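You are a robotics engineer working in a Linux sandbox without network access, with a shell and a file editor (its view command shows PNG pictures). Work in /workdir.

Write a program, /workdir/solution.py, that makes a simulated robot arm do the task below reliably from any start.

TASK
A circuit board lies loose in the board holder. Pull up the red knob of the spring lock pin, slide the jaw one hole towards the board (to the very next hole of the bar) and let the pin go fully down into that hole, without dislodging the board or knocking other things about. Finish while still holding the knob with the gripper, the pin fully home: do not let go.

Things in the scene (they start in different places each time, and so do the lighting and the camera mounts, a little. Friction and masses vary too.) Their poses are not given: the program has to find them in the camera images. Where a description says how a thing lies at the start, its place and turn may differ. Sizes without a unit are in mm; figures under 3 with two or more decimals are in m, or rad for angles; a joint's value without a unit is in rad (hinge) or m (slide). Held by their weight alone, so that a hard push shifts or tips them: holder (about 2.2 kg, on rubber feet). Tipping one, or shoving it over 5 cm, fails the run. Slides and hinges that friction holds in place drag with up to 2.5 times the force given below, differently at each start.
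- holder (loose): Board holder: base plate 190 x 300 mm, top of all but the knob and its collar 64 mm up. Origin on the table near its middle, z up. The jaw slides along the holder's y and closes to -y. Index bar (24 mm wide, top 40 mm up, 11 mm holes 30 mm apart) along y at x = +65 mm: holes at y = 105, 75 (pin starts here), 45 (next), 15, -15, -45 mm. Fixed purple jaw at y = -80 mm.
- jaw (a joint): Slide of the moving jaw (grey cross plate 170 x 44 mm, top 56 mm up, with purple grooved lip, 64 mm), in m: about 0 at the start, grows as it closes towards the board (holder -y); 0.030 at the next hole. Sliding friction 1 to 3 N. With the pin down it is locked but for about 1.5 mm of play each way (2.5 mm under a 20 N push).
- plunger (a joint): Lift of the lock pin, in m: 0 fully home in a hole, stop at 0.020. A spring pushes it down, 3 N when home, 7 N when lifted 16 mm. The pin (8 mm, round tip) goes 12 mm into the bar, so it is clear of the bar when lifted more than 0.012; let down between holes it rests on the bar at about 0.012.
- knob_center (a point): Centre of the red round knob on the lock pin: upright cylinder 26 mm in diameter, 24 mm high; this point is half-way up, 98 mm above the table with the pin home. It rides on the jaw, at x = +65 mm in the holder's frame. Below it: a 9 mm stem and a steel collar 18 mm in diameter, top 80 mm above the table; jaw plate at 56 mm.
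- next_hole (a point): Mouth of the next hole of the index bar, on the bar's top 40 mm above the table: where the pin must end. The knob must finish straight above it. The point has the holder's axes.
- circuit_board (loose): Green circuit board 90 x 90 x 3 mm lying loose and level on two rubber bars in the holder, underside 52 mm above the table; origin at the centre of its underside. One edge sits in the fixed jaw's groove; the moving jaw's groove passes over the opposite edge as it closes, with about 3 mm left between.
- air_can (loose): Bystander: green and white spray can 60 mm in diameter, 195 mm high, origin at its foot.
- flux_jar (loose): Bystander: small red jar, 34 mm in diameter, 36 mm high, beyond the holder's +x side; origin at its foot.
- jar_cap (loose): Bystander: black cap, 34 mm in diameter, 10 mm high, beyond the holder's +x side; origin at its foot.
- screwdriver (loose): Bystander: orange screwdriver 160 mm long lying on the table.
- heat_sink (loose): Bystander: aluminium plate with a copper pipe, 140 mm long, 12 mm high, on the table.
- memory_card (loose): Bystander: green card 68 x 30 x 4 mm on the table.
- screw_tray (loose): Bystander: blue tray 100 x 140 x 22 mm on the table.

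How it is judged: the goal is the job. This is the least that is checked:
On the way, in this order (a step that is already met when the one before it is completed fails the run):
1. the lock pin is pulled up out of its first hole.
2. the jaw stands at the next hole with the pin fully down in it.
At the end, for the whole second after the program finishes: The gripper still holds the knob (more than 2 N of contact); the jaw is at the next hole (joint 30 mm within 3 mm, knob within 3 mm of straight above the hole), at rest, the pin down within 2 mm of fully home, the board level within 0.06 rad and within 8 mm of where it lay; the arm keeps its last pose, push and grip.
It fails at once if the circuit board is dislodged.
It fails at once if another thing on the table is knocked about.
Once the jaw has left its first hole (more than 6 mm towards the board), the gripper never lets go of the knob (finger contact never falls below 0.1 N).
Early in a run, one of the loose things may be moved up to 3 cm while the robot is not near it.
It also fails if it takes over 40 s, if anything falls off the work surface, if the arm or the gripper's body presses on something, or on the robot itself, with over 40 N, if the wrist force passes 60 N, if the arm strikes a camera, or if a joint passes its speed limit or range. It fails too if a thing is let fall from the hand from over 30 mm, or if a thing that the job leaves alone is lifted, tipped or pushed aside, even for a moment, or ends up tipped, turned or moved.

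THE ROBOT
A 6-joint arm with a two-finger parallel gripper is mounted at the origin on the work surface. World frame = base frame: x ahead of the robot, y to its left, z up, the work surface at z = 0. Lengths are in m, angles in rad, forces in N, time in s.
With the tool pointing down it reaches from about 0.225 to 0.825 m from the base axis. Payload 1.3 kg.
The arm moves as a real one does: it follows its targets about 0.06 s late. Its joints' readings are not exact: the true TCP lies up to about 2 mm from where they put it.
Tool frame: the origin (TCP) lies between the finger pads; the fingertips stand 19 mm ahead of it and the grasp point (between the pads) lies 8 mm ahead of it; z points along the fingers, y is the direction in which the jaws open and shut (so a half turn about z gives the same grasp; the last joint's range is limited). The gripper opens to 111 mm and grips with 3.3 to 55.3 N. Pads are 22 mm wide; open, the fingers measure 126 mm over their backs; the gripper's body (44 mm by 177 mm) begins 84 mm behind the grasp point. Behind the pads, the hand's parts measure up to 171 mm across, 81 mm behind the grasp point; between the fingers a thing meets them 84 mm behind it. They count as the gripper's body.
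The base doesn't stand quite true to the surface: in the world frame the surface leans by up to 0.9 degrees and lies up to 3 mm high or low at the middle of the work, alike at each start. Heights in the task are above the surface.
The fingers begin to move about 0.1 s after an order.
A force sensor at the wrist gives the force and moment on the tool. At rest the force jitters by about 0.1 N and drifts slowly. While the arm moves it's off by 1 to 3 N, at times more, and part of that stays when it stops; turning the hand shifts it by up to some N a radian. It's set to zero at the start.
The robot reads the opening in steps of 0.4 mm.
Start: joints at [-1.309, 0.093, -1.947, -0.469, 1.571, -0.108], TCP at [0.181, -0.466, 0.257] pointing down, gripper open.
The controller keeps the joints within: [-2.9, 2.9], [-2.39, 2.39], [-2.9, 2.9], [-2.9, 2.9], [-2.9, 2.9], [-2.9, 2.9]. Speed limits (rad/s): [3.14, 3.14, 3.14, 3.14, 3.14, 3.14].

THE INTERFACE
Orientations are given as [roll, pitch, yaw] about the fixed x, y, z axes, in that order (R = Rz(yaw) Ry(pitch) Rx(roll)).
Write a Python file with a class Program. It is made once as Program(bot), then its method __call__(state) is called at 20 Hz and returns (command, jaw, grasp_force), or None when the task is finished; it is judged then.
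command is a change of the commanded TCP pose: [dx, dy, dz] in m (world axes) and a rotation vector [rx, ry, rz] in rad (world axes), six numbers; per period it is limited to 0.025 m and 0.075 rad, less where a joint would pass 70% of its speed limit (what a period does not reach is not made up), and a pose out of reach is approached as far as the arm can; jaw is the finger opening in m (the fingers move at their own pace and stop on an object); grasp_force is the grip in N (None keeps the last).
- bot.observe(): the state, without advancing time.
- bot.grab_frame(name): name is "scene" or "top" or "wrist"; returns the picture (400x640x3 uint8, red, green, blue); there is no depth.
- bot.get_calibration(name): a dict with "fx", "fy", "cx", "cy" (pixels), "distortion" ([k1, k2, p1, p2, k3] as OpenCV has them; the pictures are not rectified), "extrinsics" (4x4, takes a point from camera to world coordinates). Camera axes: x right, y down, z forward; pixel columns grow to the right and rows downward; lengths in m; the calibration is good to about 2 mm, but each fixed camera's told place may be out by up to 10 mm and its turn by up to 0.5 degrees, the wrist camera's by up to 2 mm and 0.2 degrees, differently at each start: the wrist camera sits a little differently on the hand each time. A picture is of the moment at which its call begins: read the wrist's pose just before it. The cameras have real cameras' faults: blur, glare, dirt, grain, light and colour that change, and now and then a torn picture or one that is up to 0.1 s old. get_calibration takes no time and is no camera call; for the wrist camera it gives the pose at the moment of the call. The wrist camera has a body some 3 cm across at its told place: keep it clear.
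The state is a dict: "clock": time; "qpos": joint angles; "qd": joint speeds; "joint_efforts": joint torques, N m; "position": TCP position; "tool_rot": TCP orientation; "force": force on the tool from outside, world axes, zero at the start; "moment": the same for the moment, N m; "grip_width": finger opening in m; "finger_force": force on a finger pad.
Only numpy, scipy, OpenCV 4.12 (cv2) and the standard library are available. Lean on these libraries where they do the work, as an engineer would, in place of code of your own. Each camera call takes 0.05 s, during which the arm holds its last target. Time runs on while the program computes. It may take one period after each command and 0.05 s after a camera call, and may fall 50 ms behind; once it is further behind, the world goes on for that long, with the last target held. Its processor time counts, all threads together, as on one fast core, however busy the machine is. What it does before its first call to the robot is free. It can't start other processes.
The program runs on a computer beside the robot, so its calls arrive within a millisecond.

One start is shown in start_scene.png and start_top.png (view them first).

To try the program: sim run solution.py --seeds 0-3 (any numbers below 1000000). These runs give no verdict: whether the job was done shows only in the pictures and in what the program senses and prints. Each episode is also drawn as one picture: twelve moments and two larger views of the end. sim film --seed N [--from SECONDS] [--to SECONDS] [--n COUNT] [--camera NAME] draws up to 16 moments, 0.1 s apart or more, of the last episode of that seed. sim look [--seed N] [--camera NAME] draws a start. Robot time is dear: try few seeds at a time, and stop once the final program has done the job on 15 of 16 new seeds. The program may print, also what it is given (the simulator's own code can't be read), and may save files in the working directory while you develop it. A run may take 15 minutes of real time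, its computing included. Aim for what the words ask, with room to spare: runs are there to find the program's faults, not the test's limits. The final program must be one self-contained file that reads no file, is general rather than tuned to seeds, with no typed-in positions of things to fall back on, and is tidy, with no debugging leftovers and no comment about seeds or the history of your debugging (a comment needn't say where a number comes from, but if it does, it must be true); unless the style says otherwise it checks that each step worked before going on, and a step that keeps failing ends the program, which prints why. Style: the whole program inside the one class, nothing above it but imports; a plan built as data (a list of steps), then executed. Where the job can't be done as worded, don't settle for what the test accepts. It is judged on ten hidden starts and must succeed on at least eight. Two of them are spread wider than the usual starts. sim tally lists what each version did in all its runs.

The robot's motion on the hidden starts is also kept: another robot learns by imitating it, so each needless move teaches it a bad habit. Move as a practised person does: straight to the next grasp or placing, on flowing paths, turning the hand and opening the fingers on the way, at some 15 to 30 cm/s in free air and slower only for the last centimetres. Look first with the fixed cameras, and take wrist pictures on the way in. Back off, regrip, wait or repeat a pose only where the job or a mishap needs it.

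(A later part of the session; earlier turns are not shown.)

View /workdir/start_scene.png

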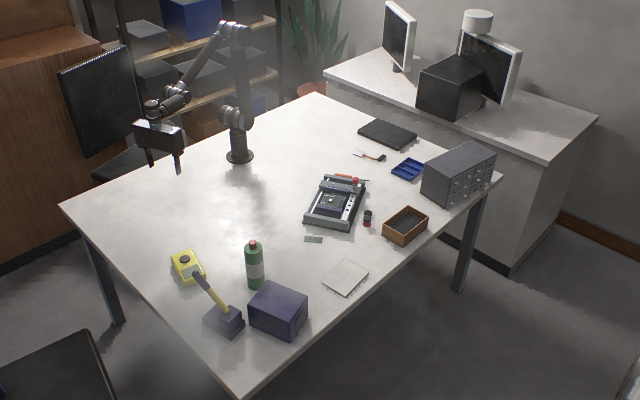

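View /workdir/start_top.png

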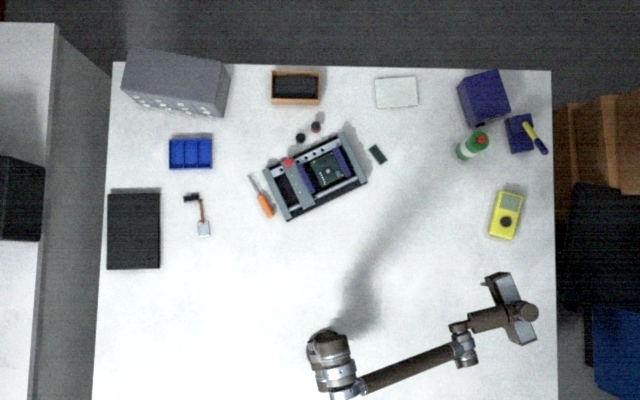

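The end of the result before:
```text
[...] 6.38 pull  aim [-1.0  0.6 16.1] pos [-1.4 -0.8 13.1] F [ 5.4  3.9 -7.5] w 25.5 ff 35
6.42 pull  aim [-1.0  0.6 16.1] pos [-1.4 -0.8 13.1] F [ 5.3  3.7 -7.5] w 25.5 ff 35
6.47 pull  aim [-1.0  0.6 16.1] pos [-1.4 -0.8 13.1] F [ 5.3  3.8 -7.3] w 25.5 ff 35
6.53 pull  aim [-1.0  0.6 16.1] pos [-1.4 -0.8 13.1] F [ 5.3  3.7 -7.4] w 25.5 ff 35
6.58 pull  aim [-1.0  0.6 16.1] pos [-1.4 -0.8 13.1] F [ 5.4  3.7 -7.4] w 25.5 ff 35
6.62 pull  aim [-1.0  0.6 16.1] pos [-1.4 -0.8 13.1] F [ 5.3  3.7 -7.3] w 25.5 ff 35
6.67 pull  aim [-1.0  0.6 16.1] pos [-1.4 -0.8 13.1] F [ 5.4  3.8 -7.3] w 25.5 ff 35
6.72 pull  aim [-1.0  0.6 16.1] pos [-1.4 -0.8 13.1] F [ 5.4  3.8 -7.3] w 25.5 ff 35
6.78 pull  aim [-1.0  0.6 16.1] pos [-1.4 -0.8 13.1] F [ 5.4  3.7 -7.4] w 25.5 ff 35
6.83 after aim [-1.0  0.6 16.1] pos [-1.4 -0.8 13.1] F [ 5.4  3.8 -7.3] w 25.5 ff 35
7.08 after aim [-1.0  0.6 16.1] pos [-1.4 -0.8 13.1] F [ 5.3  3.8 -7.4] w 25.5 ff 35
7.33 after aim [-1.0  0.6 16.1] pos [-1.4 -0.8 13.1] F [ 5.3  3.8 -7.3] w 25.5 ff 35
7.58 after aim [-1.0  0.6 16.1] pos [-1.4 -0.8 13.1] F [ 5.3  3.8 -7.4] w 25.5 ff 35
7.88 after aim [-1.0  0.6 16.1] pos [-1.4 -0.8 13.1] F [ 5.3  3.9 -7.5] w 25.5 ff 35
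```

```bash
cd /workdir; python3 -c "
import pickle,numpy as np,cv2
np.set_printoptions(precision=1,suppress=True,linewidth=200,floatmode='fixed',sign=' ')
d=pickle.load(open('data/r_0.585_-0.073.pkl','rb'));L=d['log']
for a,s in zip(L,L[1:]):
  if s['clock']<4.6: print('%.2f'%s['clock'],s['aim']*1e3,(s['target']-s['aim'])*1e3,(s['position']-a['target'])*1e3,'v',(s['position']-a['position'])/(s['clock']-a['clock'])*100,s['tool_rot'][:2]*100,s['qd']*100)
I=[f[2].astype('f4').clip(0,255).astype('u1')[...,::-1] for f in d['fr']]
cv2.imwrite('m.png',np.vstack([np.hstack(I[:3]),np.hstack(I[3:6])]))"
```

View /workdir/m.png

```text
0.17 [ 186.0 -461.2  257.0] [ 0.0  0.0  0.0] [-6.7 -0.2 -8.9] v [ 0.1 -0.2  0.4] [ 313.9    2.6] [ 2.0  0.6 -0.6  1.0 -5.5  4.5]
0.23 [ 190.3 -457.0  257.0] [ 0.0  0.0  0.0] [ -8.2  -0.9 -10.4] v [ 2.0  3.6 -3.0] [ 313.9    3.1] [11.5 -2.1 -6.4  0.1  3.1  8.4]
0.28 [ 195.7 -451.8  257.0] [ 0.0  0.0  0.0] [-8.9 -3.0 -9.5] v [ 7.2  4.1  1.9] [ 314.0    2.8] [ 17.2 -11.8  -4.6  -7.7   0.3  11.0]
0.33 [ 202.5 -445.3  257.0] [ 0.0  0.0  0.0] [-9.8 -5.7 -6.6] v [ 9.2  5.0  5.6] [ 313.9    1.9] [ 24.7 -16.7  -8.7  -6.3   1.4  14.9]
0.38 [ 210.5 -437.6  257.0] [ 0.0  0.0  0.0] [-10.4  -7.5  -4.7] v [ 12.4   9.6   3.9] [ 314.0    1.4] [ 32.7 -18.2 -14.5  -2.6   1.6  18.7]
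0.42 [ 219.7 -428.7  257.0] [ 0.0  0.0  0.0] [-11.1  -8.5  -3.8] v [ 14.4  13.2   1.8] [ 314.0    1.2] [ 38.8 -18.3 -17.4  -1.2  -0.1  22.5]
0.47 [ 229.8 -419.0  257.0] [ 0.0  0.0  0.0] [-12.4  -9.8  -3.4] v [ 16.0  15.3   0.8] [ 313.9    1.2] [ 45.0 -18.7 -19.2  -1.1  -1.4  27.1]
0.53 [ 239.9 -409.3  257.0] [ 0.0  0.0  0.0] [-13.2 -10.6  -3.3] v [ 18.5  17.7   0.3] [ 313.9    1.2] [ 52.2 -19.1 -19.8  -1.1  -0.7  31.1]
0.57 [ 250.0 -399.6  257.0] [ 0.0  0.0  0.0] [-13.1 -10.7  -3.1] v [ 20.4  19.3   0.3] [ 314.0    1.1] [ 55.8 -18.5 -18.7  -0.9   0.6  31.9]
0.62 [ 260.0 -389.9  257.0] [ 0.0  0.0  0.0] [-12.8 -10.6  -2.9] v [ 20.6  19.6   0.3] [ 314.0    1.1] [ 56.2 -16.5 -16.7  -0.6  -0.7  31.4]
0.68 [ 270.1 -380.1  257.0] [ 0.0  0.0  0.0] [-12.8 -10.6  -2.8] v [ 20.3  19.5   0.2] [ 314.0    1.1] [ 57.3 -14.5 -14.9  -0.3  -0.4  30.7]
0.72 [ 280.2 -370.4  257.0] [ 0.0  0.0  0.0] [-12.7 -10.5  -2.8] v [ 20.3  19.5   0.1] [ 313.9    1.1] [ 57.8 -12.5 -12.7  -0.3  -0.4  29.9]
0.78 [ 290.3 -360.7  257.0] [ 0.0  0.0  0.0] [-12.7 -10.5  -2.7] v [ 20.2  19.4   0.1] [ 313.9    1.1] [ 58.5 -10.5 -10.6  -0.1  -0.6  29.1]
0.82 [ 300.4 -351.0  257.0] [ 0.0  0.0  0.0] [-12.6 -10.5  -2.7] v [ 20.2  19.4   0.1] [ 313.9    1.0] [59.2 -8.4 -8.5 -0.1 -0.5 28.4]
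0.88 [ 310.5 -341.3  257.0] [ 0.0  0.0  0.0] [-12.6 -10.6  -2.7] v [ 20.2  19.4   0.1] [ 313.9    1.0] [59.7 -6.4 -6.3  0.0 -0.3 27.8]
0.93 [ 320.5 -331.6  257.0] [ 0.0  0.0  0.0] [-12.6 -10.6  -2.6] v [ 20.2  19.4   0.0] [ 313.9    1.0] [60.2 -4.3 -4.2 -0.1 -0.3 27.3]
0.97 [ 330.6 -321.9  257.0] [ 0.0  0.0  0.0] [-12.6 -10.6  -2.6] v [ 20.2  19.4   0.0] [ 313.9    1.0] [60.5 -2.2 -2.3  0.1 -0.3 26.6]
1.02 [ 340.7 -312.2  257.0] [ 0.0  0.0  0.0] [-12.6 -10.7  -2.6] v [ 20.2  19.3   0.0] [ 313.9    1.0] [60.7 -0.1 -0.1  0.1 -0.4 26.1]
1.07 [ 350.8 -302.4  257.0] [ 0.0  0.0  0.0] [-12.7 -10.6  -2.6] v [20.0 19.5 -0.0] [ 313.8    1.0] [60.6 -0.3 -0.3  0.1 -0.4 25.7]
1.12 [ 360.9 -292.7  257.0] [ 0.0  0.0  0.0] [-13.2 -10.2  -2.6] v [19.3 20.3 -0.0] [ 313.8    1.0] [61.1  0.3  0.5 -0.4  0.4 25.4]
1.18 [ 371.0 -283.0  257.0] [ 0.0  0.0  0.0] [-13.9  -9.5  -2.6] v [ 18.7  20.8   0.0] [ 313.8    1.0] [60.8 -0.2 -0.2  0.2 -0.3 25.0]
1.23 [ 381.0 -273.3  257.0] [ 0.0  0.0  0.0] [-14.8  -8.6  -2.8] v [18.4 21.2 -0.3] [ 313.8    1.0] [ 61.1   4.5   3.1   1.5   0.4  24.7]
1.27 [ 391.1 -263.6  257.0] [ 0.0  0.0  0.0] [-15.4  -8.1  -3.3] v [19.0 20.4 -1.1] [ 313.8    1.2] [60.2  8.9  7.4  0.4 -0.4 24.5]
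1.32 [ 401.2 -253.9  257.0] [ 0.0  0.0  0.0] [-15.8  -8.1  -3.3] v [19.4 19.4 -0.1] [ 313.7    1.1] [60.0 11.1 12.1 -0.8  0.6 24.3]
1.38 [ 411.3 -244.2  257.0] [ 0.0  0.0  0.0] [-15.8  -8.3  -3.1] v [ 20.1  19.1   0.5] [ 313.8    1.1] [59.4 13.4 14.5 -0.1  0.2 24.2]
1.43 [ 421.4 -234.4  257.0] [ 0.0  0.0  0.0] [-15.8  -8.4  -3.0] v [ 20.0  19.0   0.3] [ 313.7    1.0] [ 58.9  15.6  16.5   0.0   0.4  24.2]
1.48 [ 431.5 -224.7  257.0] [ 0.0  0.0  0.0] [-15.9  -8.6  -2.9] v [ 20.1  19.1   0.1] [ 313.7    1.0] [ 58.2  17.7  18.4   0.1   0.2  24.2]
1.52 [ 441.5 -215.0  257.0] [ 0.0  0.0  0.0] [-15.9  -8.8  -2.8] v [ 20.2  19.0   0.2] [ 313.7    0.9] [57.5 19.4 20.6 -0.0  0.2 24.2]
1.57 [ 451.6 -205.3  257.0] [ 0.0  0.0  0.0] [-15.8  -9.1  -2.7] v [ 20.3  19.0   0.3] [ 313.7    0.9] [56.8 21.0 22.7 -0.1  0.3 24.5]
1.62 [ 461.7 -195.6  257.0] [ 0.0  0.0  0.0] [-15.7  -9.3  -2.5] v [ 20.4  18.9   0.3] [ 313.8    0.8] [55.8 22.7 24.7 -0.1  0.1 24.6]
1.68 [ 471.8 -185.9  257.0] [ 0.0  0.0  0.0] [-15.5  -9.6  -2.3] v [ 20.5  18.9   0.4] [ 313.8    0.6] [ 54.8  24.2  26.9   0.0   0.2  25.2]
1.73 [ 481.9 -176.2  256.6] [ 0.0  0.0  0.0] [-15.4  -9.8  -2.2] v [ 20.3  19.1   0.3] [ 313.8    0.6] [ 53.6  25.6  29.0   3.5   0.1  25.6]
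1.77 [ 497.0 -161.6  255.2] [ 0.0  0.0  0.0] [-15.5  -9.9  -1.9] v [20.1 19.2 -0.1] [ 313.8    0.6] [ 52.7  27.6  30.2   2.7   0.1  26.1]
1.82 [ 510.6 -147.7  252.8] [ 0.0  0.0  0.0] [-20.1 -14.9  -0.8] v [20.8 19.0 -0.6] [ 313.6    0.5] [59.4 36.7 38.9  0.4 -8.6 34.6]
1.93 [ 518.7 -139.1  250.6] [ 0.0  0.0  0.0] [-13.9  -1.8  -0.4] v [19.9 27.1 -2.0] [-313.1    1.3] [ 36.9  20.1  21.0  -3.4 -30.1   9.6]
1.98 [ 526.4 -131.0  247.9] [ 0.0  0.0  0.0] [-13.1  -8.2   1.0] v [17.7  4.3 -1.7] [ 313.9    0.5] [ 30.9  38.7  32.7  -1.2 -25.9  13.5]
2.02 [ 533.8 -123.3  244.7] [ 0.0  0.0  0.0] [-14.6 -10.8   0.4] v [12.6 11.1 -6.6] [ 313.3    0.8] [ 41.8  32.7  21.7  -6.7 -19.1  13.9]
2.08 [ 540.9 -116.2  241.1] [ 0.0  0.0  0.0] [-13.0  -7.1   0.6] v [17.9 22.6 -6.0] [-314.1    1.2] [ 44.1  30.6  20.0 -10.5  28.5  14.4]
2.12 [ 550.7 -106.5  234.6] [ 0.0  0.0  0.0] [-11.7  -3.7   1.4] v [16.6 21.2 -5.7] [-313.8    1.3] [ 45.1  32.4  20.1 -14.2 -19.8  15.6]
2.17 [559.2 -98.2 227.2] [ 0.0  0.0  0.0] [-14.0  -5.0   4.3] v [15.2 16.8 -7.0] [ 313.9    0.9] [ 42.8  38.8  21.4 -22.1 -12.3  24.7]
2.27 [564.1 -93.4 221.7] [ 0.0  0.0  0.0] [-12.5  -0.5   2.7] v [10.0 12.8 -9.1] [ 313.8    1.5] [ 12.6  21.6  10.0 -26.2 -68.9  21.3]
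2.33 [568.4 -89.1 215.8] [ 0.0  0.0  0.0] [-8.8 -5.2  5.9] v [17.2  0.3 -4.6] [-314.1    0.4] [  5.1  38.8  18.1 -29.5  56.9  21.4]
2.38 [572.1 -85.5 209.7] [ 0.0  0.0  0.0] [-9.2 -8.4  5.6] v [  7.8   2.0 -12.3] [ 313.2    0.2] [ 24.9  32.8   2.3 -22.4 -78.7  20.2]
2.42 [575.3 -82.4 203.5] [ 0.0  0.0  0.0] [-8.1 -4.1  4.8] v [  9.6  16.0 -13.7] [-313.7    1.2] [ 20.5  31.6   1.1 -28.4  37.7  16.2]
2.48 [579.1 -78.7 194.0] [ 0.1 -0.0  0.1] [-7.7 -3.7  5.0] v [  7.2   6.9 -12.1] [ 313.5    0.6] [ 23.5  28.9   0.5 -31.6 -33.0  13.1]
2.52 [581.7 -76.2 184.7] [ 0.3 -1.1  0.0] [-6.9 -1.9  8.7] v [  9.3  10.9 -11.4] [ 313.9    0.5] [ 18.4  33.1   1.2 -41.6  23.7  13.8]
2.62 [582.8 -75.0 178.6] [ 1.1 -1.7 -0.2] [-5.1  4.7  6.3] v [  4.7   8.1 -11.8] [-313.9    1.3] [  1.2  19.8   8.1 -41.4 -18.8   5.5]
2.67 [583.7 -74.2 172.8] [-1.0 -0.3 -2.0] [-0.2  1.0 11.7] v [13.7 -6.3 -1.9] [-313.6   -0.8] [ -3.1  22.6  -3.8 -38.4  -2.7   5.5]
2.73 [584.3 -73.6 167.1] [-1.0  0.9 -1.4] [ 1.8 -2.5 11.6] v [  1.4  -2.5 -15.3] [-313.9   -0.5] [ -2.6  30.2 -14.0 -38.4  -2.4   5.9]
2.77 [584.8 -73.0 159.1] [ 0.2  1.9 -0.2] [-0.2 -5.0  8.5] v [ -2.7  -1.2 -16.3] [-314.0   -0.1] [ -3.1  17.2 -19.9 -30.6  -2.3   7.1]
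2.83 [584.9 -72.9 151.5] [-0.7  1.1 -1.9] [-1.5 -8.2  9.9] v [  0.8  -3.5 -10.9] [313.3  -0.8] [  6.2  20.5  -7.1 -36.5   6.4   6.3]
2.92 [584.8 -73.0 146.6] [-0.4 -0.1 -2.4] [ 1.3 -0.9 10.4] v [ 2.0  6.6 -8.8] [-314.0   -0.2] [  8.9  11.0 -12.1 -42.8 -25.2   0.5]
2.98 [584.7 -73.0 142.1] [-1.4 -0.3 -2.2] [  2.8   0.6  11.7] v [ 3.5  0.6 -8.1] [313.9  -1.4] [  5.9  22.0 -14.5 -33.2  11.2   0.5]
3.02 [584.7 -73.1 137.7] [-0.8 -2.5 -0.2] [ 2.8  4.6  8.1] v [ -2.1   7.6 -16.1] [-313.7   -0.2] [ -0.2  19.7 -19.1 -23.0  40.1   0.0]
3.08 [584.7 -73.1 133.6] [ 0.3 -2.2  0.7] [ 0.3  6.2  4.3] v [ -3.9  -1.4 -12.1] [ 314.0    0.0] [ -3.1  12.1 -10.2 -19.4 -22.8  -3.8]
3.12 [584.6 -73.1 129.7] [-0.0 -0.5 -0.5] [-0.2  3.1  5.1] v [ 1.1 -5.6 -5.0] [313.7  -0.4] [ -6.1  11.8   1.4 -20.7  -4.4  -1.6]
3.17 [584.6 -73.1 126.1] [-1.0  0.9 -1.8] [ 1.8 -1.0  8.1] v [ 3.2 -4.8 -3.9] [313.8  -0.9] [ -6.3  13.9  -4.7 -26.5   1.3   0.2]
3.23 [584.6 -73.1 122.6] [-0.8  1.8 -1.4] [ 2.4 -3.9  8.6] v [-0.9 -3.0 -9.0] [314.0  -0.9] [ -6.2  16.0 -16.5 -26.1   1.9   4.1]
3.27 [584.6 -73.1 119.3] [ 0.6  2.5  0.2] [-0.2 -6.0  5.4] v [ -4.8  -2.3 -12.9] [313.8  -0.4] [ -3.6  15.8 -15.4 -18.0  -8.5   4.7]
3.33 [584.6 -73.1 116.2] [ 1.3  2.1  1.0] [-2.7 -6.0  2.1] v [-2.2  1.3 -9.9] [ 313.6    0.1] [  4.9  12.6  -3.0 -11.9   9.1   3.5]
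3.38 [584.6 -73.1 113.2] [ 0.4  1.0  0.2] [-1.9 -3.7  2.5] v [ 3.0  3.8 -3.8] [313.9  -0.0] [  5.5   9.1   2.2 -15.6   5.9   1.1]
3.42 [584.6 -73.1 110.4] [-0.5 -0.2 -0.8] [ 0.5 -0.7  4.8] v [ 3.0  3.8 -3.0] [-314.0   -0.1] [  4.3  11.4  -1.3 -18.1   7.8  -0.2]
3.48 [584.6 -73.1 108.1] [-0.8 -1.3 -0.9] [ 1.9  2.4  5.6] v [ 1.0  3.7 -5.9] [-313.5   -0.1] [  2.4  11.1 -10.7 -20.1  10.4  -6.2]
3.52 [584.6 -73.1 106.5] [-0.3 -2.3 -0.0] [ 1.3  5.1  3.7] v [-1.8  3.2 -8.4] [-313.3    0.3] [  2.2  11.9  -9.9 -13.9  -3.5  -3.9]
3.58 [584.6 -73.1 105.5] [ 0.4 -2.3  0.7] [-0.5  6.1  1.0] v [-2.3  0.1 -7.0] [-313.7    0.5] [ 0.9  8.0 -3.1 -6.9 -3.7 -3.5]
3.62 [584.6 -73.1 105.1] [ 0.2 -2.2  0.3] [-0.7  5.9  0.1] v [ 0.9 -0.4 -2.3] [-313.8    0.4] [-0.6  3.7  1.8 -6.6 -0.9 -1.4]
3.67 [584.6 -73.1 105.1] [-0.0 -1.8 -0.2] [-0.1  5.2  0.7] v [ 0.6 -1.1 -0.5] [-313.7    0.3] [-1.8  2.5 -0.1 -2.8 -4.8 -0.2]
3.73 [584.6 -73.1 105.1] [ 0.1 -1.1 -0.1] [-0.2  3.6  0.5] v [-0.5 -2.6 -1.4] [-314.1    0.2] [ -0.5   0.5  -0.6   6.4 -40.2  12.5]
3.77 [584.6 -73.1 105.1] [ 0.3 -0.6 -0.1] [-0.6  2.2  0.3] v [-0.4 -1.4 -0.3] [ 314.0    0.1] [ 0.0  0.4 -1.1 -2.7 -0.2 -0.0]
3.83 [584.6 -73.1 105.1] [ 0.3 -0.7 -0.1] [-0.7  1.7  0.2] v [-0.0  0.0 -0.0] [ 313.9    0.1] [ 0.7  0.0 -0.1 -0.3 -1.8  0.3]
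3.88 [584.2 -72.0 105.7] [ 0.3 -0.7 -0.1] [-0.7  1.7  0.2] v [ 0.0 -0.0  0.0] [ 313.9    0.1] [-0.6 -0.0 -0.0  0.2  1.7 -0.3]
3.92 [584.2 -72.0 106.9] [ 0.3 -0.6 -0.1] [-0.3  0.6 -0.4] v [ 0.0 -0.0 -0.0] [ 314.0    0.1] [-0.4 -0.1  0.1  0.3  1.3 -0.5]
3.98 [584.2 -72.0 108.7] [ 0.1 -0.1  0.2] [-0.3  0.6 -1.6] v [-0.0  0.0  0.0] [ 314.0    0.1] [ 0.5  0.0 -0.1  0.1 -1.3  0.6]
4.03 [584.2 -72.0 110.9] [-0.0  0.0  0.9] [-0.0  0.1 -3.7] v [-0.0 -0.0  0.0] [ 314.0    0.1] [-0.4 -0.1  0.1  0.6  1.2 -0.3]
4.08 [584.2 -72.0 113.2] [ 0.1 -0.0  1.8] [-0.1  0.0 -6.4] v [-0.2  0.1  0.2] [ 314.0    0.2] [-0.5 -1.7  1.4  6.4  1.6 -1.2]
4.12 [584.2 -72.0 115.6] [ 0.2  0.0  2.4] [-0.4 -0.0 -8.5] v [-0.4 -0.1  2.3] [ 314.1    0.4] [ -2.4 -10.5   3.6  18.2   2.8  -1.1]
4.17 [584.2 -72.0 117.8] [ 0.6  0.3  2.1] [-1.2 -0.5 -8.8] v [-1.4 -0.9  5.4] [ 314.1    0.7] [ -3.2 -11.3   3.8  18.6   3.8  -0.3]
4.22 [584.2 -72.0 119.6] [ 0.8  0.5  2.2] [-1.9 -1.2 -8.4] v [-0.6 -0.8  4.5] [-314.1    0.9] [-2.2 -7.5  4.1 13.6  5.4 -0.6]
4.28 [584.2 -72.0 120.8] [ 0.8  0.5  2.5] [-2.1 -1.4 -8.7] v [-0.0 -0.1  3.3] [-314.1    1.0] [ 0.9 -5.1  4.1 11.3 -2.5  2.1]
4.33 [584.2 -72.0 121.2] [ 0.8  0.6  2.8] [-2.1 -1.5 -8.7] v [-0.0 -0.1  3.0] [ 314.1    1.0] [-0.3 -5.9  3.3 10.0 -0.3  0.0]
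4.38 [584.2 -72.0 121.2] [ 0.9  0.7  2.7] [-2.2 -1.7 -8.0] v [-0.2 -0.3  2.7] [ 314.1    1.1] [-0.4 -4.1  1.5  6.1 -0.3  0.2]
4.42 [584.2 -72.0 121.2] [ 0.9  0.7  2.7] [-2.4 -1.9 -7.3] v [-0.2 -0.2  1.3] [ 314.1    1.1] [-0.2 -1.2  0.6  2.0 -0.1  0.0]
4.47 [584.2 -72.0 121.2] [ 0.9  0.8  2.8] [-2.5 -2.0 -7.3] v [-0.1 -0.1 -0.0] [ 314.1    1.1] [-0.1  0.6  0.1  0.6 -0.4 -0.1]
4.53 [584.2 -72.0 121.2] [ 1.0  0.8  2.8] [-2.6 -2.2 -7.5] v [-0.2 -0.3 -0.2] [ 314.0    1.1] [-0.7 -0.3 -0.1  0.7  0.1 -0.1]
4.58 [584.2 -72.0 121.2] [ 1.0  0.9  2.8] [-2.8 -2.4 -7.5] v [-0.1 -0.2 -0.1] [ 314.0    1.2] [-0.4  0.2 -0.0  0.5  0.5  0.2]
```

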